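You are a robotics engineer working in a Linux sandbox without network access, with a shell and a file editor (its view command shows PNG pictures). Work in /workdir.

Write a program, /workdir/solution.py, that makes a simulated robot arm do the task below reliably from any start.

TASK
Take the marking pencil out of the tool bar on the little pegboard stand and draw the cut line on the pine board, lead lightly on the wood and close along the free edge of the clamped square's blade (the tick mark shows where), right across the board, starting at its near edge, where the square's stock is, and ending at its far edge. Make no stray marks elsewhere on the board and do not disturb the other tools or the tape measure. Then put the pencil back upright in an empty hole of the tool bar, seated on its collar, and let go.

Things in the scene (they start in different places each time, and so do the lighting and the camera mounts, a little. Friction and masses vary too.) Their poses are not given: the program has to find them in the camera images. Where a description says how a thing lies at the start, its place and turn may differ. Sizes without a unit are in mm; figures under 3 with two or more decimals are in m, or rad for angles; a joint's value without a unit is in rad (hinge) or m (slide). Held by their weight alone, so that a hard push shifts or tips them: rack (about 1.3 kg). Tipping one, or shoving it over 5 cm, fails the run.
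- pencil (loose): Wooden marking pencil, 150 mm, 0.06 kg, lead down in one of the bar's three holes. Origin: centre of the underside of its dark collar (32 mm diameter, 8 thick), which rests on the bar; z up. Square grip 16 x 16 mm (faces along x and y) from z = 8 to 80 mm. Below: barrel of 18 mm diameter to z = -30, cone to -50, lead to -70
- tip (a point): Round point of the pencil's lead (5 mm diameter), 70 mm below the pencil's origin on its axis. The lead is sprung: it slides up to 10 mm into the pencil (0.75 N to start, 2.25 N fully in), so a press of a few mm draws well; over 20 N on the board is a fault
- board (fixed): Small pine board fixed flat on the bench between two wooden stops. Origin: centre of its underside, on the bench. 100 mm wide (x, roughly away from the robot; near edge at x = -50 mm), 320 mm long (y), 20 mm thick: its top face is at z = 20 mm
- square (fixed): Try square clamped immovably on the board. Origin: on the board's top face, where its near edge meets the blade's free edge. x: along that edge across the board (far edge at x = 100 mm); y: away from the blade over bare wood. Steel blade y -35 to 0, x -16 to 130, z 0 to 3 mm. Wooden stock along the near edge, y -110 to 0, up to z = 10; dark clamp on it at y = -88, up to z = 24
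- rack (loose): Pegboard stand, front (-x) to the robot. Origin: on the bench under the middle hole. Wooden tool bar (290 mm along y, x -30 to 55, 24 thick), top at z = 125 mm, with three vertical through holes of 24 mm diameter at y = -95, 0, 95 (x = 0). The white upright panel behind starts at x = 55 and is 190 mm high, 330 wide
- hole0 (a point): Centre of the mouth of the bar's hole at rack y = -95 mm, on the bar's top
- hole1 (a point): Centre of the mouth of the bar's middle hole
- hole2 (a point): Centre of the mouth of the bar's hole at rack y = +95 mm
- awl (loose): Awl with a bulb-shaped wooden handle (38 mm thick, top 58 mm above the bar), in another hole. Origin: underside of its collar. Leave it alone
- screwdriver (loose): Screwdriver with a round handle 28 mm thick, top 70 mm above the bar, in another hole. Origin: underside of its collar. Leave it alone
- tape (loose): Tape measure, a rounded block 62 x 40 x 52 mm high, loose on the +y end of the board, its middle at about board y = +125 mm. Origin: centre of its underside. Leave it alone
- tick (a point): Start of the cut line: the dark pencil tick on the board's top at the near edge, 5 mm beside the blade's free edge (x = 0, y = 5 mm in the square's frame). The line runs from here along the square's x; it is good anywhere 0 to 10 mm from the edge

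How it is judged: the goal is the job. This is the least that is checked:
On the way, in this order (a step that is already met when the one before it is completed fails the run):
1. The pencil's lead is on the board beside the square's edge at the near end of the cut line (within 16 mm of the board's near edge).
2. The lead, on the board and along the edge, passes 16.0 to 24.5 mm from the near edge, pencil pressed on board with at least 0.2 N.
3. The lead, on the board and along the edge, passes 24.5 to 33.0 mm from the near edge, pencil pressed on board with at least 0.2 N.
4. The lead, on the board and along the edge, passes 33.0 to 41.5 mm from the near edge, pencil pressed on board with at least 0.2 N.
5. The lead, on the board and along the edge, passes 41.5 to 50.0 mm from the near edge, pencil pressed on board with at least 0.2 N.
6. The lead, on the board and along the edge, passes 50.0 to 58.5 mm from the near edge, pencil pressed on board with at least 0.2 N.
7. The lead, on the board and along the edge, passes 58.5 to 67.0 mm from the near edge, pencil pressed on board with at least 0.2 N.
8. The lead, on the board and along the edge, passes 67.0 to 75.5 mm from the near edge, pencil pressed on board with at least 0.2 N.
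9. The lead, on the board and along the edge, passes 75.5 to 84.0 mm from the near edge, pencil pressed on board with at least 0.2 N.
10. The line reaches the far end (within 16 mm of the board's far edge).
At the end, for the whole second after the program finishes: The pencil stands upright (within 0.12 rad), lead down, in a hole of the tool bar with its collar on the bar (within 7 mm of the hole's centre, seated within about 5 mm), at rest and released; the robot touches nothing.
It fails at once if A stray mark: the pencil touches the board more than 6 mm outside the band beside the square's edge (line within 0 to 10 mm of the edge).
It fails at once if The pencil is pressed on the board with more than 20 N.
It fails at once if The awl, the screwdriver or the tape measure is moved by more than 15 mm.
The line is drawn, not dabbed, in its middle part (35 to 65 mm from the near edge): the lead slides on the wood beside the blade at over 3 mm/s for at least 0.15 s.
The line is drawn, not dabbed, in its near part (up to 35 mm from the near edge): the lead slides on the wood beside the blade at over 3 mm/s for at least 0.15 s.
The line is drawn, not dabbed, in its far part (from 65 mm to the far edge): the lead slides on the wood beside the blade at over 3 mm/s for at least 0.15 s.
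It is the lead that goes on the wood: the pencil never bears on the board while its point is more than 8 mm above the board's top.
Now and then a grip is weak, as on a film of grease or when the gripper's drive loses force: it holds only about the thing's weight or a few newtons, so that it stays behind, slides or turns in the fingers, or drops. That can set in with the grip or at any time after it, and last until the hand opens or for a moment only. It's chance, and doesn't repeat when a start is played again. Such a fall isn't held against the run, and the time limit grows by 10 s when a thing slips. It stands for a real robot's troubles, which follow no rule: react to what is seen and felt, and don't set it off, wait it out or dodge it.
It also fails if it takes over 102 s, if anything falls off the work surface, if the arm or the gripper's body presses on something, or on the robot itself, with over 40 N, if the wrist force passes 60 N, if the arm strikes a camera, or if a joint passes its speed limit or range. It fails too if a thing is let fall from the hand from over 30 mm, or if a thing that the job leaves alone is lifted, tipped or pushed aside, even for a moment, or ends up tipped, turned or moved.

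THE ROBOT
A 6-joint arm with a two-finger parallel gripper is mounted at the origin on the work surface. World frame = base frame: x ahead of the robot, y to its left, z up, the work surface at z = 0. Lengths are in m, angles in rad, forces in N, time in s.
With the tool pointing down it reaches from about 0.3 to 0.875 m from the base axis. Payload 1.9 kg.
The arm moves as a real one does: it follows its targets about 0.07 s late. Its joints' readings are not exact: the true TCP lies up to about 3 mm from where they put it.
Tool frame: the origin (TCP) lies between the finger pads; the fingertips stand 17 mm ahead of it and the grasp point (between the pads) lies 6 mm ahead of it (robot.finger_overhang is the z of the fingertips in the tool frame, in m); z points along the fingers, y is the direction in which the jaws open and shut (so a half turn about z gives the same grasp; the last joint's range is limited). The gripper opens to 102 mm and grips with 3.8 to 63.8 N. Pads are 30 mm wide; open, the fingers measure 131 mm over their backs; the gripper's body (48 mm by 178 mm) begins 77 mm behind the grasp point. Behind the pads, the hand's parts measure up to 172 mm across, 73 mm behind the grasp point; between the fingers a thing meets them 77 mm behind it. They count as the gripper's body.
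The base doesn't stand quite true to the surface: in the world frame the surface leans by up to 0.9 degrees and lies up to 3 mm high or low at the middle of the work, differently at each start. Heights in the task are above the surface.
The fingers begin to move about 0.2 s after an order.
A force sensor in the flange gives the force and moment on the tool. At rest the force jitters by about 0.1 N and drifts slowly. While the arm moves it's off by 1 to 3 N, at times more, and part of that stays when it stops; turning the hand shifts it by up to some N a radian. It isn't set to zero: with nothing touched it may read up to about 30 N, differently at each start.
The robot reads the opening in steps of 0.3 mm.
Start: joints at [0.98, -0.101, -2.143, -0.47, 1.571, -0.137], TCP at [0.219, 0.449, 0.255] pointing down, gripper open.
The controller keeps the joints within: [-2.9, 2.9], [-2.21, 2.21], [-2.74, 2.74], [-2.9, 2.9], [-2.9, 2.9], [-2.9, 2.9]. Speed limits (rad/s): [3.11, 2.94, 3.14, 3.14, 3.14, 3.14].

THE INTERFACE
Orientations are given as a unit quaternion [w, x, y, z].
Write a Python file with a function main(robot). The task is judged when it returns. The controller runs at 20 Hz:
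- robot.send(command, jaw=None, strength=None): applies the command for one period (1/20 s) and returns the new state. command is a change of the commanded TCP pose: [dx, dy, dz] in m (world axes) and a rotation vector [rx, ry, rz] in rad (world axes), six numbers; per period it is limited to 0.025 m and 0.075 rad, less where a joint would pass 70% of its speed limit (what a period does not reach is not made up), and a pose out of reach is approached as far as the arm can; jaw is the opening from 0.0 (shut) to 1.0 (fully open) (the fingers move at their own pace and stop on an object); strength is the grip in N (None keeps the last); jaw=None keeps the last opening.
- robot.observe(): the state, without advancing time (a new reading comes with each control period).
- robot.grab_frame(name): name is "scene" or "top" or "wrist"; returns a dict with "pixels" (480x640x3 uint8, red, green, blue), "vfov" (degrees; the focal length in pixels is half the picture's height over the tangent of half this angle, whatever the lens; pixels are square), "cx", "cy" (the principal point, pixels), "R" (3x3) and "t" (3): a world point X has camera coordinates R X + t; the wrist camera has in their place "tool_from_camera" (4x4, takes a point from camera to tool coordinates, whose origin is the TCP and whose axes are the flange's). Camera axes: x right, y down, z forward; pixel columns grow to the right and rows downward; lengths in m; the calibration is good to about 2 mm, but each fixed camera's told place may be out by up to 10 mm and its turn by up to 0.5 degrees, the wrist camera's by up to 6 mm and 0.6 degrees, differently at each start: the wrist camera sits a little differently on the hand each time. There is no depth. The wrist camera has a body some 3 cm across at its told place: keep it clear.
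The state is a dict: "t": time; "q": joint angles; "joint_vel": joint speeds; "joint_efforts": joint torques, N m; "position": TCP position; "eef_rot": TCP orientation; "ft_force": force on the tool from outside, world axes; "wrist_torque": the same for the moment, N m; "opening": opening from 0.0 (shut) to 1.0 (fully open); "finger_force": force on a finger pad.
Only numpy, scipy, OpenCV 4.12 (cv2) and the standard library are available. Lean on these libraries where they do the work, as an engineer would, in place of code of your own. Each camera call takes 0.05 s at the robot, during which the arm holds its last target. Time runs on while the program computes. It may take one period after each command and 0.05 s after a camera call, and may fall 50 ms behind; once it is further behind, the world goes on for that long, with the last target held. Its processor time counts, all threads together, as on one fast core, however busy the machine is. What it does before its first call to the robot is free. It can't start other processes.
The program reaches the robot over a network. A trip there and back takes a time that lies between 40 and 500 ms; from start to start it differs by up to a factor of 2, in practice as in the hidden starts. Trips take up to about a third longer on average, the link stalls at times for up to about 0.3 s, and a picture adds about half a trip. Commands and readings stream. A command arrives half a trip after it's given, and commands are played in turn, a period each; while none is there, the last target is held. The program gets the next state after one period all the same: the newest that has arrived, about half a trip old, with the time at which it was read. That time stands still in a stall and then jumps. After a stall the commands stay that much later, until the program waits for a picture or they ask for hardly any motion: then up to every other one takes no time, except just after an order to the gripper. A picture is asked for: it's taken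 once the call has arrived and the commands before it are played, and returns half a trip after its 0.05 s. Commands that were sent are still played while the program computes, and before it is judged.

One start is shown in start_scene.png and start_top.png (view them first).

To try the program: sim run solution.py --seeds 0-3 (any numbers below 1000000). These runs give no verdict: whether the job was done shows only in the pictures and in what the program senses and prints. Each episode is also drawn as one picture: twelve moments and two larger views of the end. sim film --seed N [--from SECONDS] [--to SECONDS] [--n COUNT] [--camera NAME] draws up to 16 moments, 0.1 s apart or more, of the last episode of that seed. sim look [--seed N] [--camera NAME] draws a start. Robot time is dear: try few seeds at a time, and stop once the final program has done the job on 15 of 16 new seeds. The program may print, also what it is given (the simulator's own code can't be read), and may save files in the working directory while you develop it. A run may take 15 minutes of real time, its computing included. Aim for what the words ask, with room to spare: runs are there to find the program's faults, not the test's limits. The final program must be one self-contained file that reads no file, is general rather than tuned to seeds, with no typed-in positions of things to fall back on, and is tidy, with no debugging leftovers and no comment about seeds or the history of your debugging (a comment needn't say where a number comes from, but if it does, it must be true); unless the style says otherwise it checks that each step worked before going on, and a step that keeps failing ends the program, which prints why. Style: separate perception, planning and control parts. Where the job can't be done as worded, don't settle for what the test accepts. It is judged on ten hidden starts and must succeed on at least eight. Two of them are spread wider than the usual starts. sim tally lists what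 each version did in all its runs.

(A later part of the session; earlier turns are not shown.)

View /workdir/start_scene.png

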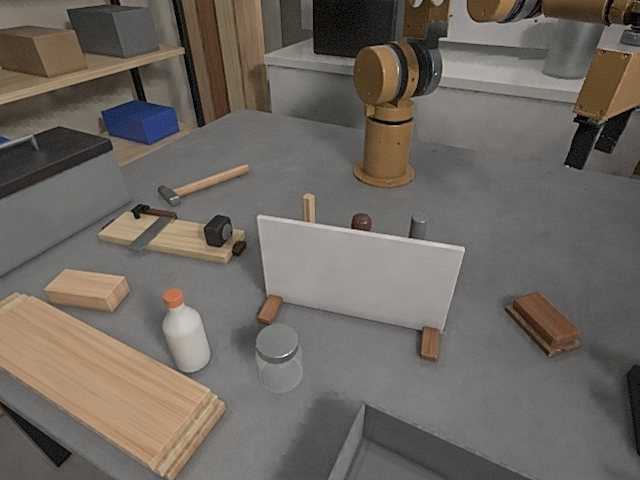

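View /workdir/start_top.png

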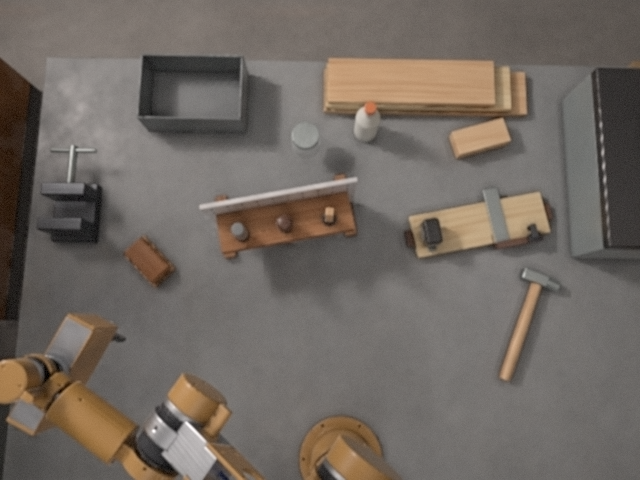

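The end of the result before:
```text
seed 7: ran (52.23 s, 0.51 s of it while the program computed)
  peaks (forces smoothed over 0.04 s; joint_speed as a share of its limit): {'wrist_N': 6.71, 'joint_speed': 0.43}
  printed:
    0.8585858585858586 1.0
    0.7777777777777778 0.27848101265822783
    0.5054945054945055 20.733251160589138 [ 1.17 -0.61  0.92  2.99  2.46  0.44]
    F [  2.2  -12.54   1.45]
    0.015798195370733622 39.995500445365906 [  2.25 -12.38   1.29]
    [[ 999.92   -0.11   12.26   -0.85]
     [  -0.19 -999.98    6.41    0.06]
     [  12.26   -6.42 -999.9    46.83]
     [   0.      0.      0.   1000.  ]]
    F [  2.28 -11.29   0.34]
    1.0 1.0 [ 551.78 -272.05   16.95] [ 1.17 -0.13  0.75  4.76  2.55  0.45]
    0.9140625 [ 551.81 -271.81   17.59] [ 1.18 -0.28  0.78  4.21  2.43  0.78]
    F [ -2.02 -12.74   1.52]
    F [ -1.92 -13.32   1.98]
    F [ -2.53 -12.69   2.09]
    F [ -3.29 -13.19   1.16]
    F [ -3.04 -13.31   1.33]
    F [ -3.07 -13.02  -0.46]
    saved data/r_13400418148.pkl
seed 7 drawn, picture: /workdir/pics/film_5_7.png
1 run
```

```bash
cd /workdir; cat > show.py <<'E'
import pickle,sys,cv2,numpy as np
fr,log=pickle.load(open(sys.argv[1],'rb'))
idx=eval(sys.argv[2]) if len(sys.argv)>2 else range(len(fr))
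im=[]
for i in idx:
    a=fr[i][1]['pixels'][...,::-1].copy()
    if len(sys.argv)>3: a=cv2.resize(a[170:370,260:470],None,fx=3,fy=3,interpolation=cv2.INTER_CUBIC)
    cv2.putText(a,'%d t=%.1f'%(i,fr[i][2]['t']),(5,20),0,0.7,(0,255,255),2); im.append(a)
n=3 if len(im)<10 else 4
while len(im)%n: im.append(0*im[0])
cv2.imwrite('m1.png',np.vstack([np.hstack(im[i:i+n]) for i in range(0,len(im),n)])); print(len(fr))
E
python3 show.py data/r_13400418148.pkl "[3,4,5,6,7,8,9,10,11,12,13,14,17,20,21,22]"; cp m1.png m2.png;  python3 show.py data/r_13400418148.pkl "[6,7,8,9,13,14,15,17,18]" z
python3 -c "
import pickle,numpy as np
fr,log=pickle.load(open('data/r_13400418148.pkl','rb'))
t0,t1=fr[12][2]['t'],fr[18][2]['t']
for c,k,s in log[::2]:
  if t0<s['t']<t1: print(round(s['t'],2),(s['position']*1e3).round(1),s['ft_force'].round(2),s['wrist_torque'].round(3))
for c,k,s in log:
  if fr[5][2]['t']+.3<s['t']<fr[8][2]['t']: print(round(s['t'],2),k,(s['position'][2]*1e3).round(1),s['ft_force'].round(2),round(s['opening'],3),round(s['finger_force'],1))
"
```

View /workdir/m2.png

View /workdir/m1.png

```text
24
24
24.67 [ 555.  -267.9  146.7] [ -2.17 -12.63   0.4 ] [-0.295  0.041 -0.146]
24.77 [ 555.1 -267.9  146.6] [ -2.32 -12.37   0.31] [-0.298  0.036 -0.144]
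24.87 [ 555.4 -268.2  146. ] [ -1.82 -12.53   0.59] [-0.295  0.036 -0.151]
24.97 [ 555.7 -268.3  144.3] [ -1.67 -12.68   1.38] [-0.313  0.009 -0.151]
25.07 [ 555.4 -268.1  141.9] [ -2.78 -13.58   0.95] [-0.322  0.046 -0.156]
25.16 [ 555.1 -268.   140. ] [ -2.32 -12.74   0.82] [-0.303  0.035 -0.15 ]
25.26 [ 555.  -267.8  138.9] [ -2.03 -12.77   1.17] [-0.31   0.035 -0.15 ]
25.57 [ 555.1 -267.7  138.9] [ -1.99 -12.6    1.75] [-0.314  0.026 -0.148]
25.67 [ 555.1 -267.7  138.9] [ -2.13 -12.68   1.34] [-0.31   0.025 -0.15 ]
25.77 [ 555.1 -267.7  138.9] [ -1.94 -12.89   1.68] [-0.311  0.028 -0.147]
25.87 [ 555.1 -267.6  138.9] [ -1.96 -12.7    1.34] [-0.311  0.024 -0.144]
25.97 [ 555.1 -267.6  139.1] [ -2.11 -12.87   1.36] [-0.306  0.028 -0.148]
26.07 [ 555.1 -267.6  139.1] [ -1.95 -12.41   1.31] [-0.3    0.026 -0.155]
26.17 [ 555.1 -267.6  139.1] [ -2.25 -12.63   1.11] [-0.304  0.043 -0.154]
26.26 [ 555.2 -267.7  139.2] [ -2.02 -12.92   0.82] [-0.301  0.043 -0.148]
26.37 [ 555.3 -267.7  139.1] [ -2.23 -12.3    1.46] [-0.303  0.032 -0.144]
26.47 [ 555.2 -267.7  138.5] [ -2.1  -12.66   0.91] [-0.307  0.035 -0.144]
26.57 [ 555.2 -267.6  137.7] [ -1.93 -12.63   0.67] [-0.304  0.034 -0.145]
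26.67 [ 555.1 -267.6  137.2] [ -1.35 -13.24   0.97] [-0.311  0.029 -0.148]
26.76 [ 555.1 -267.6  136.9] [ -1.61 -12.76   0.21] [-0.31   0.033 -0.145]
26.87 [ 555.1 -267.6  136.4] [ -1.26 -12.68   0.29] [-0.298  0.025 -0.149]
26.96 [ 555.1 -267.6  136. ] [ -1.59 -13.25   0.49] [-0.311  0.028 -0.15 ]
27.07 [ 555.1 -267.6  135.6] [ -1.43 -13.19   0.47] [-0.301  0.021 -0.145]
27.16 [ 555.1 -267.6  135.2] [ -1.75 -12.7    0.39] [-0.308  0.03  -0.146]
27.26 [ 555.1 -267.6  134.9] [ -1.37 -13.44   0.62] [-0.307  0.029 -0.152]
27.37 [ 555.1 -267.6  134.4] [ -1.41 -13.38   0.51] [-0.311  0.025 -0.15 ]
27.47 [ 555.1 -267.6  134. ] [ -1.73 -13.06   0.38] [-0.308  0.035 -0.151]
27.57 [ 555.1 -267.6  133.6] [ -2.02 -13.11   0.2 ] [-0.309  0.035 -0.152]
27.67 [ 555.1 -267.6  133.3] [ -1.68 -13.17   0.37] [-0.312  0.041 -0.154]
27.76 [ 555.1 -267.6  132.9] [ -1.77 -13.61   0.49] [-0.323  0.032 -0.153]
27.87 [ 555.2 -267.7  132.6] [ -2.   -13.37   1.69] [-0.29   0.106 -0.147]
27.97 [ 555.2 -267.7  132.2] [ -1.81 -13.5    1.38] [-0.289  0.102 -0.16 ]
28.07 [ 555.2 -267.7  131.8] [ -1.88 -13.39   1.86] [-0.29   0.07  -0.158]
28.17 [ 555.2 -267.6  131.4] [ -2.12 -13.64   2.08] [-0.288  0.058 -0.159]
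28.27 [ 555.1 -267.6  131.2] [ -1.87 -13.58   2.18] [-0.305  0.033 -0.157]
28.37 [ 555.2 -267.6  131.2] [ -2.08 -13.46   2.05] [-0.299  0.043 -0.152]
28.46 [ 555.2 -267.6  131.2] [ -2.28 -13.2    1.89] [-0.301  0.038 -0.151]
28.56 [ 555.2 -267.6  131.2] [ -2.01 -13.24   2.01] [-0.3    0.031 -0.15 ]
28.66 [ 555.2 -267.6  131.2] [ -1.97 -13.37   1.99] [-0.303  0.031 -0.152]
28.76 [ 555.2 -267.6  131.2] [ -2.   -13.32   2.14] [-0.303  0.033 -0.15 ]
28.87 [ 555.2 -267.6  131.2] [ -1.98 -13.22   1.64] [-0.303  0.037 -0.152]
28.96 [ 555.2 -267.6  131.2] [ -1.93 -13.43   2.09] [-0.297  0.033 -0.146]
29.07 [ 555.2 -267.6  131.2] [ -2.11 -13.3    1.99] [-0.294  0.04  -0.152]
29.17 [ 555.1 -267.6  131.2] [ -1.91 -13.14   1.94] [-0.306  0.017 -0.154]
29.27 [ 555.1 -267.6  131.1] [ -1.82 -13.24   2.05] [-0.323 -0.009 -0.151]
29.37 [ 555.1 -267.6  131.1] [ -1.81 -13.3    1.73] [-0.321 -0.013 -0.16 ]
29.46 [ 555.1 -267.6  131.1] [ -2.07 -12.97   2.1 ] [-0.323 -0.014 -0.155]
29.57 [ 555.1 -267.6  131.1] [ -1.78 -13.39   1.99] [-0.322 -0.013 -0.158]
29.87 [ 555.1 -267.6  131.1] [ -1.96 -13.37   1.77] [-0.317 -0.01  -0.152]
29.97 [ 555.1 -267.6  131.1] [ -2.06 -13.16   1.99] [-0.328 -0.004 -0.149]
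30.07 [ 555.1 -267.6  131.1] [ -1.95 -13.44   2.04] [-0.318 -0.007 -0.146]
30.17 [ 555.1 -267.6  131.1] [ -2.   -13.17   2.17] [-0.315 -0.016 -0.158]
30.27 [ 555.1 -267.6  131.1] [ -2.01 -13.6    1.96] [-0.321 -0.    -0.152]
30.37 [ 555.1 -267.6  131.1] [ -1.88 -13.1    1.87] [-0.318 -0.012 -0.159]
30.47 [ 555.1 -267.5  131.1] [ -2.04 -13.2    2.14] [-0.382  0.033 -0.157]
30.57 [ 556.  -267.2  131.1] [ -2.83 -12.98   1.71] [-0.316  0.18  -0.158]
30.67 [ 558.1 -267.   131.2] [ -3.35 -12.56   1.67] [-0.318  0.177 -0.156]
30.77 [ 560.2 -266.7  131. ] [ -3.74 -12.83   1.18] [-0.321  0.191 -0.152]
30.87 [ 562.1 -266.4  131. ] [ -2.88 -13.35   0.85] [-0.32   0.167 -0.157]
30.97 [ 564.1 -266.1  131.1] [ -3.19 -13.15   0.75] [-0.314  0.174 -0.159]
31.06 [ 565.8 -265.9  131.1] [ -2.5  -13.27   1.04] [-0.314  0.162 -0.157]
31.17 [ 567.9 -265.6  131.1] [ -2.52 -13.45   1.01] [-0.33   0.16  -0.156]
31.27 [ 569.8 -265.3  131.1] [ -2.87 -13.3    1.07] [-0.332  0.168 -0.157]
31.37 [ 571.7 -265.   131.1] [ -2.99 -13.02   1.64] [-0.33   0.169 -0.155]
31.47 [ 573.7 -264.7  131.1] [ -2.84 -13.01   0.95] [-0.319  0.183 -0.157]
31.56 [ 575.4 -264.5  131.1] [ -2.89 -13.09   1.32] [-0.335  0.172 -0.155]
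31.66 [ 577.3 -264.2  131.1] [ -2.85 -12.94   1.7 ] [-0.322  0.164 -0.151]
31.77 [ 579.4 -263.8  131.1] [ -3.04 -13.08   1.25] [-0.327  0.178 -0.157]
31.87 [ 581.3 -263.5  131.1] [ -3.64 -12.61   1.11] [-0.32   0.188 -0.162]
31.97 [ 583.2 -263.2  131.1] [ -3.03 -13.28   1.48] [-0.329  0.171 -0.164]
32.07 [ 585.  -263.   131.1] [ -3.36 -12.83   2.1 ] [-0.332  0.151 -0.161]
32.17 [ 585.8 -262.8  131. ] [ -2.9  -12.76   1.95] [-0.341  0.139 -0.147]
32.26 [ 585.8 -262.8  131. ] [ -2.73 -12.84   1.99] [-0.345  0.118 -0.158]
32.37 [ 585.8 -262.8  131. ] [ -2.88 -12.65   2.04] [-0.339  0.121 -0.153]
32.46 [ 585.8 -262.8  131. ] [ -2.96 -12.96   1.94] [-0.337  0.125 -0.144]
32.57 [ 585.8 -262.8  131. ] [ -2.95 -12.93   2.03] [-0.346  0.119 -0.151]
32.67 [ 585.8 -262.8  131. ] [ -2.88 -12.8    2.08] [-0.337  0.12  -0.149]
32.76 [ 585.8 -262.8  131. ] [ -3.11 -12.89   2.  ] [-0.344  0.114 -0.156]
32.87 [ 585.8 -262.8  131. ] [ -2.76 -12.53   1.86] [-0.336  0.118 -0.152]
32.97 [ 585.8 -262.8  131. ] [ -2.64 -12.61   2.06] [-0.337  0.121 -0.154]
33.06 [ 585.8 -262.8  131. ] [ -2.85 -12.91   2.07] [-0.337  0.114 -0.15 ]
33.17 [ 585.8 -262.7  131. ] [ -2.61 -12.63   1.92] [-0.345  0.101 -0.152]
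33.27 [ 585.8 -262.8  131.1] [ -2.59 -12.79   2.03] [-0.334  0.127 -0.144]
33.37 [ 585.8 -262.8  131.1] [ -2.59 -12.67   2.12] [-0.331  0.119 -0.149]
33.47 [ 585.8 -262.8  131.1] [ -2.55 -12.71   2.07] [-0.334  0.121 -0.15 ]
33.76 [ 585.8 -262.8  131.1] [ -2.61 -12.72   2.04] [-0.332  0.12  -0.149]
33.86 [ 585.8 -262.8  131.1] [ -2.54 -12.71   2.04] [-0.329  0.129 -0.147]
33.96 [ 585.8 -262.8  131.1] [ -2.53 -12.85   2.19] [-0.334  0.131 -0.147]
34.05 [ 585.8 -262.8  131.1] [ -2.53 -12.72   2.24] [-0.334  0.119 -0.146]
34.16 [ 585.8 -262.8  131.1] [ -2.34 -12.62   2.21] [-0.335  0.13  -0.147]
34.26 [ 585.9 -262.8  131.2] [ -2.93 -12.78   2.2 ] [-0.297  0.178 -0.15 ]
34.36 [ 587.6 -263.1  131.8] [ -2.83 -13.17   1.63] [-0.316  0.167 -0.16 ]
34.46 [ 589.8 -262.7  131.5] [ -2.32 -13.04   1.  ] [-0.33   0.154 -0.143]
34.55 [ 591.7 -262.1  131.1] [ -2.75 -13.35   1.49] [-0.347  0.166 -0.151]
34.65 [ 593.8 -261.7  131. ] [ -3.21 -13.36   1.13] [-0.33   0.18  -0.157]
34.75 [ 595.8 -261.3  131.1] [ -3.47 -13.06   1.37] [-0.323  0.185 -0.162]
34.86 [ 598.  -261.   131.1] [ -3.89 -13.19   1.  ] [-0.333  0.197 -0.171]
34.95 [ 599.8 -260.7  131.1] [ -3.66 -13.59   0.84] [-0.331  0.2   -0.169]
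35.06 [ 601.9 -260.3  131.1] [ -2.45 -13.8    0.99] [-0.331  0.173 -0.154]
35.15 [ 603.7 -260.1  131. ] [ -2.74 -13.74   1.36] [-0.339  0.179 -0.166]
35.26 [ 605.9 -259.7  131. ] [ -2.96 -13.35   0.93] [-0.327  0.184 -0.159]
35.36 [ 607.9 -259.4  131. ] [ -3.26 -13.77   1.75] [-0.34   0.187 -0.163]
35.46 [ 609.8 -259.1  131. ] [ -2.81 -13.47   1.41] [-0.337  0.174 -0.159]
35.56 [ 611.8 -258.8  131. ] [ -2.84 -13.26   1.61] [-0.339  0.165 -0.157]
35.65 [ 613.6 -258.5  131. ] [ -3.06 -12.97   1.76] [-0.333  0.171 -0.161]
35.76 [ 615.2 -258.2  130.9] [ -3.34 -12.92   0.97] [-0.337  0.172 -0.163]
35.86 [ 615.5 -258.1  130.9] [ -3.14 -13.24   1.21] [-0.346  0.15  -0.153]
35.96 [ 615.5 -258.1  130.9] [ -3.22 -13.15   1.27] [-0.349  0.149 -0.168]
36.06 [ 615.5 -258.1  130.9] [ -3.39 -13.36   1.04] [-0.345  0.147 -0.16 ]
36.16 [ 615.5 -258.1  130.9] [ -3.06 -13.39   1.24] [-0.355  0.146 -0.161]
36.25 [ 615.5 -258.1  130.9] [ -3.05 -13.3    1.25] [-0.345  0.151 -0.156]
36.35 [ 615.5 -258.1  130.9] [ -3.27 -13.11   1.35] [-0.344  0.147 -0.16 ]
36.45 [ 615.5 -258.1  130.9] [ -3.1  -13.38   1.35] [-0.346  0.147 -0.159]
36.55 [ 615.5 -258.1  130.9] [ -3.07 -13.18   1.13] [-0.347  0.145 -0.161]
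36.65 [ 615.5 -258.1  130.9] [ -3.26 -13.64   1.24] [-0.344  0.147 -0.156]
36.76 [ 615.5 -258.1  131. ] [ -3.06 -13.46   1.34] [-0.347  0.141 -0.158]
36.86 [ 615.5 -258.1  131. ] [ -3.12 -13.12   1.39] [-0.34   0.169 -0.165]
36.96 [ 615.5 -258.2  131.1] [ -3.46 -13.34   1.29] [-0.347  0.168 -0.162]
37.05 [ 615.5 -258.2  131.1] [ -3.34 -13.22   1.1 ] [-0.346  0.168 -0.16 ]
37.16 [ 615.5 -258.2  131.1] [ -3.23 -13.38   1.31] [-0.34   0.164 -0.157]
37.45 [ 615.5 -258.2  131.1] [ -3.35 -13.3    1.19] [-0.343  0.166 -0.159]
37.55 [ 615.5 -258.2  131.1] [ -3.13 -13.33   1.09] [-0.342  0.175 -0.157]
37.64 [ 615.5 -258.2  131.1] [ -3.26 -13.1    1.07] [-0.348  0.165 -0.164]
37.75 [ 615.5 -258.2  131.1] [ -3.1  -13.34   1.31] [-0.334  0.171 -0.155]
37.85 [ 615.5 -258.1  131. ] [ -3.39 -13.31   1.15] [-0.358  0.141 -0.166]
37.95 [ 616.2 -258.4  131.5] [ -3.41 -12.44   0.87] [-0.268  0.196 -0.157]
38.04 [ 618.1 -258.5  131.7] [ -3.42 -13.31   1.82] [-0.336  0.165 -0.151]
38.15 [ 620.3 -257.9  131.2] [ -3.12 -12.34   1.65] [-0.339  0.177 -0.156]
38.25 [ 622.3 -257.3  130.9] [ -3.17 -12.77   1.48] [-0.326  0.185 -0.153]
38.35 [ 624.3 -256.9  131. ] [ -3.13 -12.77   1.98] [-0.321  0.191 -0.157]
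38.44 [ 626.1 -256.6  131. ] [ -3.87 -13.18   1.62] [-0.331  0.2   -0.164]
38.55 [ 628.2 -256.3  131. ] [ -3.01 -13.25   1.07] [-0.326  0.19  -0.149]
38.65 [ 630.1 -256.   131. ] [ -2.37 -12.82   1.42] [-0.322  0.173 -0.145]
38.75 [ 632.  -255.7  131. ] [ -2.11 -13.12   1.86] [-0.323  0.167 -0.149]
38.85 [ 633.9 -255.4  131. ] [ -2.74 -13.1    2.15] [-0.324  0.16  -0.154]
38.94 [ 635.7 -255.1  131. ] [ -3.14 -12.6    0.83] [-0.316  0.185 -0.154]
39.05 [ 637.8 -254.8  131. ] [ -2.49 -12.82   1.27] [-0.315  0.187 -0.151]
39.15 [ 639.7 -254.5  131. ] [ -2.49 -12.81   1.92] [-0.328  0.175 -0.15 ]
39.25 [ 641.6 -254.2  131. ] [ -2.79 -13.23   1.6 ] [-0.33   0.175 -0.151]
39.35 [ 643.5 -253.9  131. ] [ -3.34 -13.01   1.09] [-0.326  0.191 -0.151]
39.44 [ 645.1 -253.6  130.9] [ -2.85 -13.09   1.3 ] [-0.324  0.165 -0.157]
39.55 [ 646.1 -253.4  130.8] [ -2.98 -12.88   1.53] [-0.34   0.149 -0.158]
39.65 [ 646.1 -253.4  130.8] [ -3.13 -13.06   1.57] [-0.343  0.134 -0.155]
39.75 [ 646.1 -253.4  130.8] [ -3.16 -13.1    1.56] [-0.348  0.145 -0.152]
39.85 [ 646.1 -253.4  130.8] [ -3.1  -13.03   1.63] [-0.344  0.143 -0.157]
39.95 [ 646.1 -253.4  130.8] [ -3.16 -13.     1.76] [-0.342  0.14  -0.165]
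40.05 [ 646.1 -253.4  130.8] [ -3.06 -13.04   1.69] [-0.346  0.143 -0.16 ]
40.15 [ 646.1 -253.4  130.8] [ -3.12 -13.05   1.64] [-0.347  0.142 -0.158]
40.25 [ 646.1 -253.4  130.8] [ -3.11 -13.14   1.57] [-0.346  0.144 -0.161]
40.34 [ 646.1 -253.4  130.8] [ -2.92 -13.25   1.68] [-0.35   0.14  -0.155]
40.45 [ 646.1 -253.4  130.8] [ -3.25 -12.99   1.5 ] [-0.343  0.115 -0.155]
40.54 [ 646.1 -253.4  130.9] [ -3.4  -13.22   1.14] [-0.349  0.154 -0.159]
40.65 [ 646.1 -253.4  131. ] [ -3.27 -12.96   1.43] [-0.339  0.163 -0.161]
40.75 [ 646.1 -253.4  131. ] [ -3.19 -13.     1.44] [-0.339  0.161 -0.156]
40.84 [ 646.1 -253.4  131. ] [ -3.1  -13.06   1.16] [-0.338  0.16  -0.154]
41.14 [ 646.1 -253.4  131. ] [ -3.03 -13.21   1.42] [-0.344  0.167 -0.151]
41.24 [ 646.1 -253.4  131. ] [ -3.01 -13.26   1.46] [-0.339  0.164 -0.156]
41.34 [ 646.1 -253.4  131. ] [ -3.11 -13.43   1.21] [-0.328  0.165 -0.163]
41.44 [ 646.1 -253.4  131. ] [ -3.19 -13.34   1.45] [-0.334  0.167 -0.157]
41.53 [ 646.1 -253.4  131. ] [ -3.25 -13.27   1.37] [-0.342  0.156 -0.157]
41.64 [ 646.  -253.3  131.3] [ -2.8  -13.23   0.95] [-0.397  0.016 -0.157]
41.74 [ 645.8 -253.3  132.2] [ -2.2  -13.28   0.54] [-0.367 -0.01  -0.162]
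41.84 [ 645.8 -253.3  133.2] [ -2.18 -13.42   0.39] [-0.353  0.017 -0.155]
41.94 [ 645.7 -253.2  134. ] [ -2.21 -13.13  -1.03] [-0.294  0.061 -0.152]
42.03 [ 645.8 -253.2  134.8] [ -2.38 -13.45  -0.98] [-0.299  0.055 -0.156]
42.14 [ 645.9 -253.3  136. ] [ -2.23 -13.36  -0.58] [-0.313  0.052 -0.158]
42.24 [ 646.  -253.4  137.1] [ -2.48 -13.36  -0.67] [-0.291  0.061 -0.152]
42.33 [ 646.  -253.4  138. ] [ -2.81 -13.78  -0.74] [-0.314  0.063 -0.161]
42.44 [ 646.1 -253.4  139. ] [ -2.93 -13.24  -0.58] [-0.304  0.072 -0.163]
42.54 [ 646.2 -253.4  139.2] [ -2.74 -13.41  -0.81] [-0.305  0.076 -0.155]
42.64 [ 646.2 -253.4  139.2] [ -2.92 -13.11  -0.88] [-0.306  0.07  -0.16 ]
42.73 [ 646.2 -253.4  139.2] [ -2.98 -13.32  -0.61] [-0.301  0.073 -0.163]
42.84 [ 646.2 -253.4  139.2] [ -3.03 -13.34  -0.58] [-0.304  0.072 -0.153]
42.93 [ 646.1 -253.5  139.2] [ -2.71 -13.3   -0.67] [-0.31   0.066 -0.167]
43.03 [ 646.1 -253.6  139.2] [ -3.02 -13.21  -0.7 ] [-0.293  0.069 -0.164]
43.13 [ 646.1 -253.6  139.2] [ -2.98 -13.27  -0.65] [-0.297  0.071 -0.16 ]
43.24 [ 646.1 -253.6  139.2] [ -3.07 -13.01  -0.22] [-0.298  0.076 -0.16 ]
43.33 [ 646.1 -253.6  139.2] [ -3.25 -13.17  -0.8 ] [-0.301  0.07  -0.154]
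43.36 [ 646.1 -253.6  139.2] [ -2.97 -12.96  -0.57] [-0.302  0.077 -0.164]
43.36 [ 646.1 -253.6  139.2] [ -2.97 -12.96  -0.57] [-0.302  0.077 -0.164]
43.63 [ 646.1 -253.6  139.2] [ -2.98 -13.05  -0.5 ] [-0.295  0.074 -0.157]
43.74 [ 646.1 -253.6  139.2] [ -3.25 -13.07  -0.6 ] [-0.303  0.067 -0.164]
10.31 {} 174.9 [  2.13 -12.63   1.48] 0.354 0.0
10.35 {} 174.9 [  2.16 -12.32   1.46] 0.354 0.0
10.4 {} 174.9 [  2.17 -12.78   1.57] 0.354 0.0
10.46 {'jaw': 0.0, 'strength': 40} 174.9 [  2.08 -12.79   1.3 ] 0.354 0.0
10.5 {} 174.9 [  2.16 -12.6    1.37] 0.354 0.0
10.56 {} 174.9 [  2.17 -12.42   1.48] 0.354 0.0
10.61 {} 174.9 [  2.3  -12.32   1.61] 0.354 0.0
10.66 {} 174.9 [  2.3  -12.69   1.37] 0.354 0.0
10.7 {} 174.9 [  2.24 -12.52   1.2 ] 0.354 0.0
10.75 {} 174.9 [  2.16 -12.43   1.39] 0.29 0.0
10.81 {} 174.9 [  2.56 -12.57   1.14] 0.155 31.0
10.85 {} 174.9 [  2.29 -12.11   1.2 ] 0.155 40.0
10.9 {} 174.9 [  2.39 -12.15   1.47] 0.155 40.0
10.96 {} 174.9 [  2.15 -12.25   1.36] 0.155 40.0
11.01 {} 174.9 [  2.28 -12.39   1.3 ] 0.155 40.0
11.05 {} 174.9 [  2.39 -12.24   1.24] 0.155 40.0
11.11 {} 174.9 [  2.34 -12.66   1.06] 0.155 40.0
11.15 {} 174.9 [  2.29 -12.2    1.56] 0.155 40.0
11.21 {} 174.9 [  2.48 -11.99   1.14] 0.155 40.0
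11.26 {} 174.9 [  2.39 -12.53   1.15] 0.155 40.0
11.31 {} 174.9 [  2.38 -12.41   1.46] 0.155 40.0
11.36 {} 174.9 [  2.15 -12.19   1.51] 0.155 40.0
11.37 {} 174.9 [  2.22 -12.38   1.24] 0.155 40.0
11.37 {} 174.9 [  2.22 -12.38   1.24] 0.155 40.0
11.37 {} 174.9 [  2.22 -12.38   1.24] 0.155 40.0
11.37 {} 174.9 [  2.22 -12.38   1.24] 0.155 40.0
11.37 {} 174.9 [  2.22 -12.38   1.24] 0.155 40.0
11.93 {} 174.9 [  2.63 -12.27   1.25] 0.155 40.0
12.03 {} 174.9 [  2.17 -12.38   1.22] 0.155 40.0
12.08 {} 174.9 [  2.44 -12.35   1.31] 0.155 40.0
12.13 {} 174.9 [  2.24 -12.41   1.47] 0.155 40.0
12.18 {} 174.9 [  2.77 -12.43   1.07] 0.155 40.0
12.22 {} 174.9 [  2.92 -12.1    1.25] 0.155 40.0
12.28 {} 175.3 [  3.02 -12.2   -0.39] 0.155 40.0
12.33 {} 176.7 [  2.41 -12.07  -0.33] 0.155 40.0
12.38 {} 178.8 [  1.42 -12.02  -0.08] 0.155 40.0
12.43 {} 182.5 [  1.09 -12.06  -0.21] 0.155 40.0
12.48 {} 185.7 [  1.34 -12.31  -0.28] 0.155 40.0
12.53 {} 188.3 [  1.87 -12.16   0.3 ] 0.155 40.0
12.58 {} 189.9 [  1.52 -11.75  -0.36] 0.155 40.0
12.63 {} 190.6 [  2.16 -11.31  -0.05] 0.155 40.0
12.68 {} 190.6 [  2.52 -10.88  -0.25] 0.155 40.0
12.73 {} 190.5 [  2.16 -11.06  -0.05] 0.155 40.0
12.78 {} 190.5 [  2.46 -10.92   0.2 ] 0.155 40.0
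12.82 {} 190.4 [  2.21 -11.23   0.13] 0.155 40.0
12.88 {} 190.3 [  2.62 -10.93   0.04] 0.155 40.0
12.93 {} 190.1 [  2.17 -11.12   0.1 ] 0.155 40.0
12.98 {} 190.0 [  2.32 -11.03   0.08] 0.155 40.0
13.03 {} 190.0 [  2.17 -10.82   0.17] 0.155 40.0
13.08 {} 189.9 [  2.2  -11.09   0.36] 0.155 40.0
13.13 {} 189.9 [  2.18 -11.09   0.55] 0.155 40.0
13.18 {} 189.9 [  2.09 -11.26   0.46] 0.155 40.0
13.22 {} 189.9 [  2.   -11.13   0.2 ] 0.155 40.0
13.28 {} 189.9 [  2.1  -11.17   0.24] 0.155 40.0
13.33 {} 189.9 [  1.98 -11.09   0.48] 0.155 40.0
13.38 {} 189.9 [  2.28 -11.21   0.18] 0.155 40.0
13.43 {} 189.9 [  2.26 -11.54   0.38] 0.155 40.0
13.47 {} 189.9 [  2.25 -11.16   0.41] 0.155 40.0
13.53 {} 189.9 [  2.46 -11.55   0.54] 0.155 40.0
13.57 {} 189.9 [  2.31 -11.16   0.49] 0.155 40.0
13.62 {} 189.9 [  2.33 -11.08   0.36] 0.155 40.0
13.68 {} 189.9 [  2.26 -11.13   0.22] 0.155 40.0
13.72 {} 189.8 [  2.12 -11.24   0.31] 0.155 40.0
13.78 {} 189.8 [  2.32 -11.32   0.2 ] 0.155 40.0
13.82 {} 189.8 [  2.34 -11.18   0.11] 0.155 40.0
13.88 {} 189.8 [  2.38 -11.21   0.47] 0.155 40.0
13.93 {} 189.8 [  2.37 -11.31   0.32] 0.155 40.0
13.98 {} 189.8 [  2.38 -11.17   0.37] 0.155 40.0
14.27 {} 189.8 [  2.19 -11.09   0.11] 0.155 40.0
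14.31 {} 189.8 [  2.23 -11.15   0.38] 0.155 40.0
14.36 {} 189.8 [  2.18 -11.48   0.33] 0.155 40.0
14.42 {} 189.8 [  2.53 -11.23   0.3 ] 0.155 40.0
14.47 {} 189.8 [  2.27 -11.31   0.46] 0.155 40.0
14.52 {} 189.8 [  2.05 -11.36   0.32] 0.155 40.0
14.57 {} 189.8 [  2.31 -11.41   0.38] 0.155 40.0
14.62 {} 189.8 [  2.5  -11.33   0.43] 0.155 40.0
14.67 {} 189.8 [  2.22 -11.17   0.33] 0.155 40.0
14.72 {} 189.8 [  2.36 -11.25   0.41] 0.155 40.0
14.76 {} 189.8 [  2.42 -11.19   0.17] 0.155 40.0
14.82 {} 189.8 [  2.55 -11.45   0.58] 0.155 40.0
14.86 {} 189.7 [  2.56 -11.85   0.34] 0.155 40.0
14.91 {} 190.4 [  2.74 -11.97   0.27] 0.155 40.0
14.97 {} 192.6 [  2.   -12.7   -0.74] 0.155 40.0
15.02 {} 195.8 [  2.07 -12.54  -0.85] 0.155 40.0
15.07 {} 200.1 [  2.56 -11.94  -0.59] 0.155 40.0
15.12 {} 205.1 [  2.35 -12.41  -0.39] 0.155 40.0
15.16 {} 209.5 [  2.3  -11.81  -0.36] 0.155 40.0
15.22 {} 215.7 [  2.11 -12.33  -0.35] 0.155 40.0
15.22 {} 215.7 [  2.11 -12.33  -0.35] 0.155 40.0
15.32 {} 225.4 [  2.64 -12.59   0.42] 0.155 40.0
15.37 {} 229.9 [  2.15 -13.     0.85] 0.155 40.0
15.42 {} 233.0 [  1.74 -11.62  -0.5 ] 0.155 40.0
15.46 {} 235.1 [  1.88 -11.46  -0.67] 0.155 40.0
15.52 {} 239.3 [  1.2  -11.67  -0.76] 0.155 40.0
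15.56 {} 243.2 [  1.46 -12.22  -0.23] 0.155 40.0
15.62 {} 249.2 [  0.89 -12.74  -1.37] 0.155 40.0
15.66 {} 253.5 [  1.57 -13.29   0.24] 0.155 40.0
15.71 {} 258.4 [  2.58 -11.88  -0.26] 0.155 40.0
15.76 {} 262.5 [  1.69 -11.89  -0.31] 0.155 40.0
15.82 {} 266.3 [  1.74 -11.36  -0.32] 0.155 40.0
15.87 {} 268.5 [  1.25 -11.31   0.53] 0.155 40.0
15.92 {} 269.7 [ 2.040e+00 -1.155e+01 -1.000e-02] 0.155 40.0
15.97 {} 270.1 [  1.71 -11.95   0.15] 0.155 40.0
16.02 {} 270.0 [  1.6  -11.79  -0.1 ] 0.155 40.0
16.06 {} 269.9 [  1.93 -12.11   0.07] 0.155 40.0
16.12 {} 269.9 [  2.13 -11.96   0.2 ] 0.155 40.0
16.17 {} 269.9 [  1.63 -11.87   0.13] 0.155 40.0
16.22 {} 269.9 [  1.8  -12.    -0.05] 0.155 40.0
16.27 {} 269.9 [  1.82 -11.93  -0.37] 0.155 40.0
16.31 {} 269.9 [  2.   -11.89  -0.13] 0.155 40.0
16.36 {} 269.9 [ 2.090e+00 -1.193e+01  1.000e-02] 0.155 40.0
16.42 {} 269.9 [  1.78 -11.9    0.05] 0.155 40.0
16.47 {} 269.9 [  1.85 -11.89  -0.21] 0.155 40.0
16.52 {} 269.9 [  1.83 -12.12  -0.18] 0.155 40.0
16.56 {} 269.9 [  1.81 -12.01   0.07] 0.155 40.0
16.62 {} 269.9 [ 1.790e+00 -1.213e+01  1.000e-02] 0.155 40.0
16.66 {} 269.9 [  2.03 -12.15   0.14] 0.155 40.0
16.71 {} 269.9 [  2.05 -11.88  -0.22] 0.155 40.0
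16.77 {} 269.9 [  1.8  -12.03  -0.23] 0.155 40.0
16.82 {} 269.9 [  1.95 -11.89  -0.17] 0.155 40.0
16.87 {} 269.9 [  2.03 -12.19  -0.08] 0.155 40.0
16.92 {} 269.8 [  1.66 -11.98  -0.28] 0.155 40.0
16.96 {} 269.8 [  1.86 -12.16  -0.02] 0.155 40.0
17.02 {} 269.8 [  1.84 -12.33   0.12] 0.155 40.0
17.07 {} 269.8 [  1.66 -12.14  -0.28] 0.155 40.0
17.11 {} 269.8 [  1.84 -12.04  -0.41] 0.155 40.0
17.17 {} 269.8 [  1.88 -12.33  -0.08] 0.155 40.0
17.22 {} 269.8 [  2.11 -12.29   0.08] 0.155 40.0
17.27 {} 269.8 [  2.06 -12.03  -0.32] 0.155 40.0
17.32 {} 269.8 [  2.   -12.39  -0.21] 0.155 40.0
```

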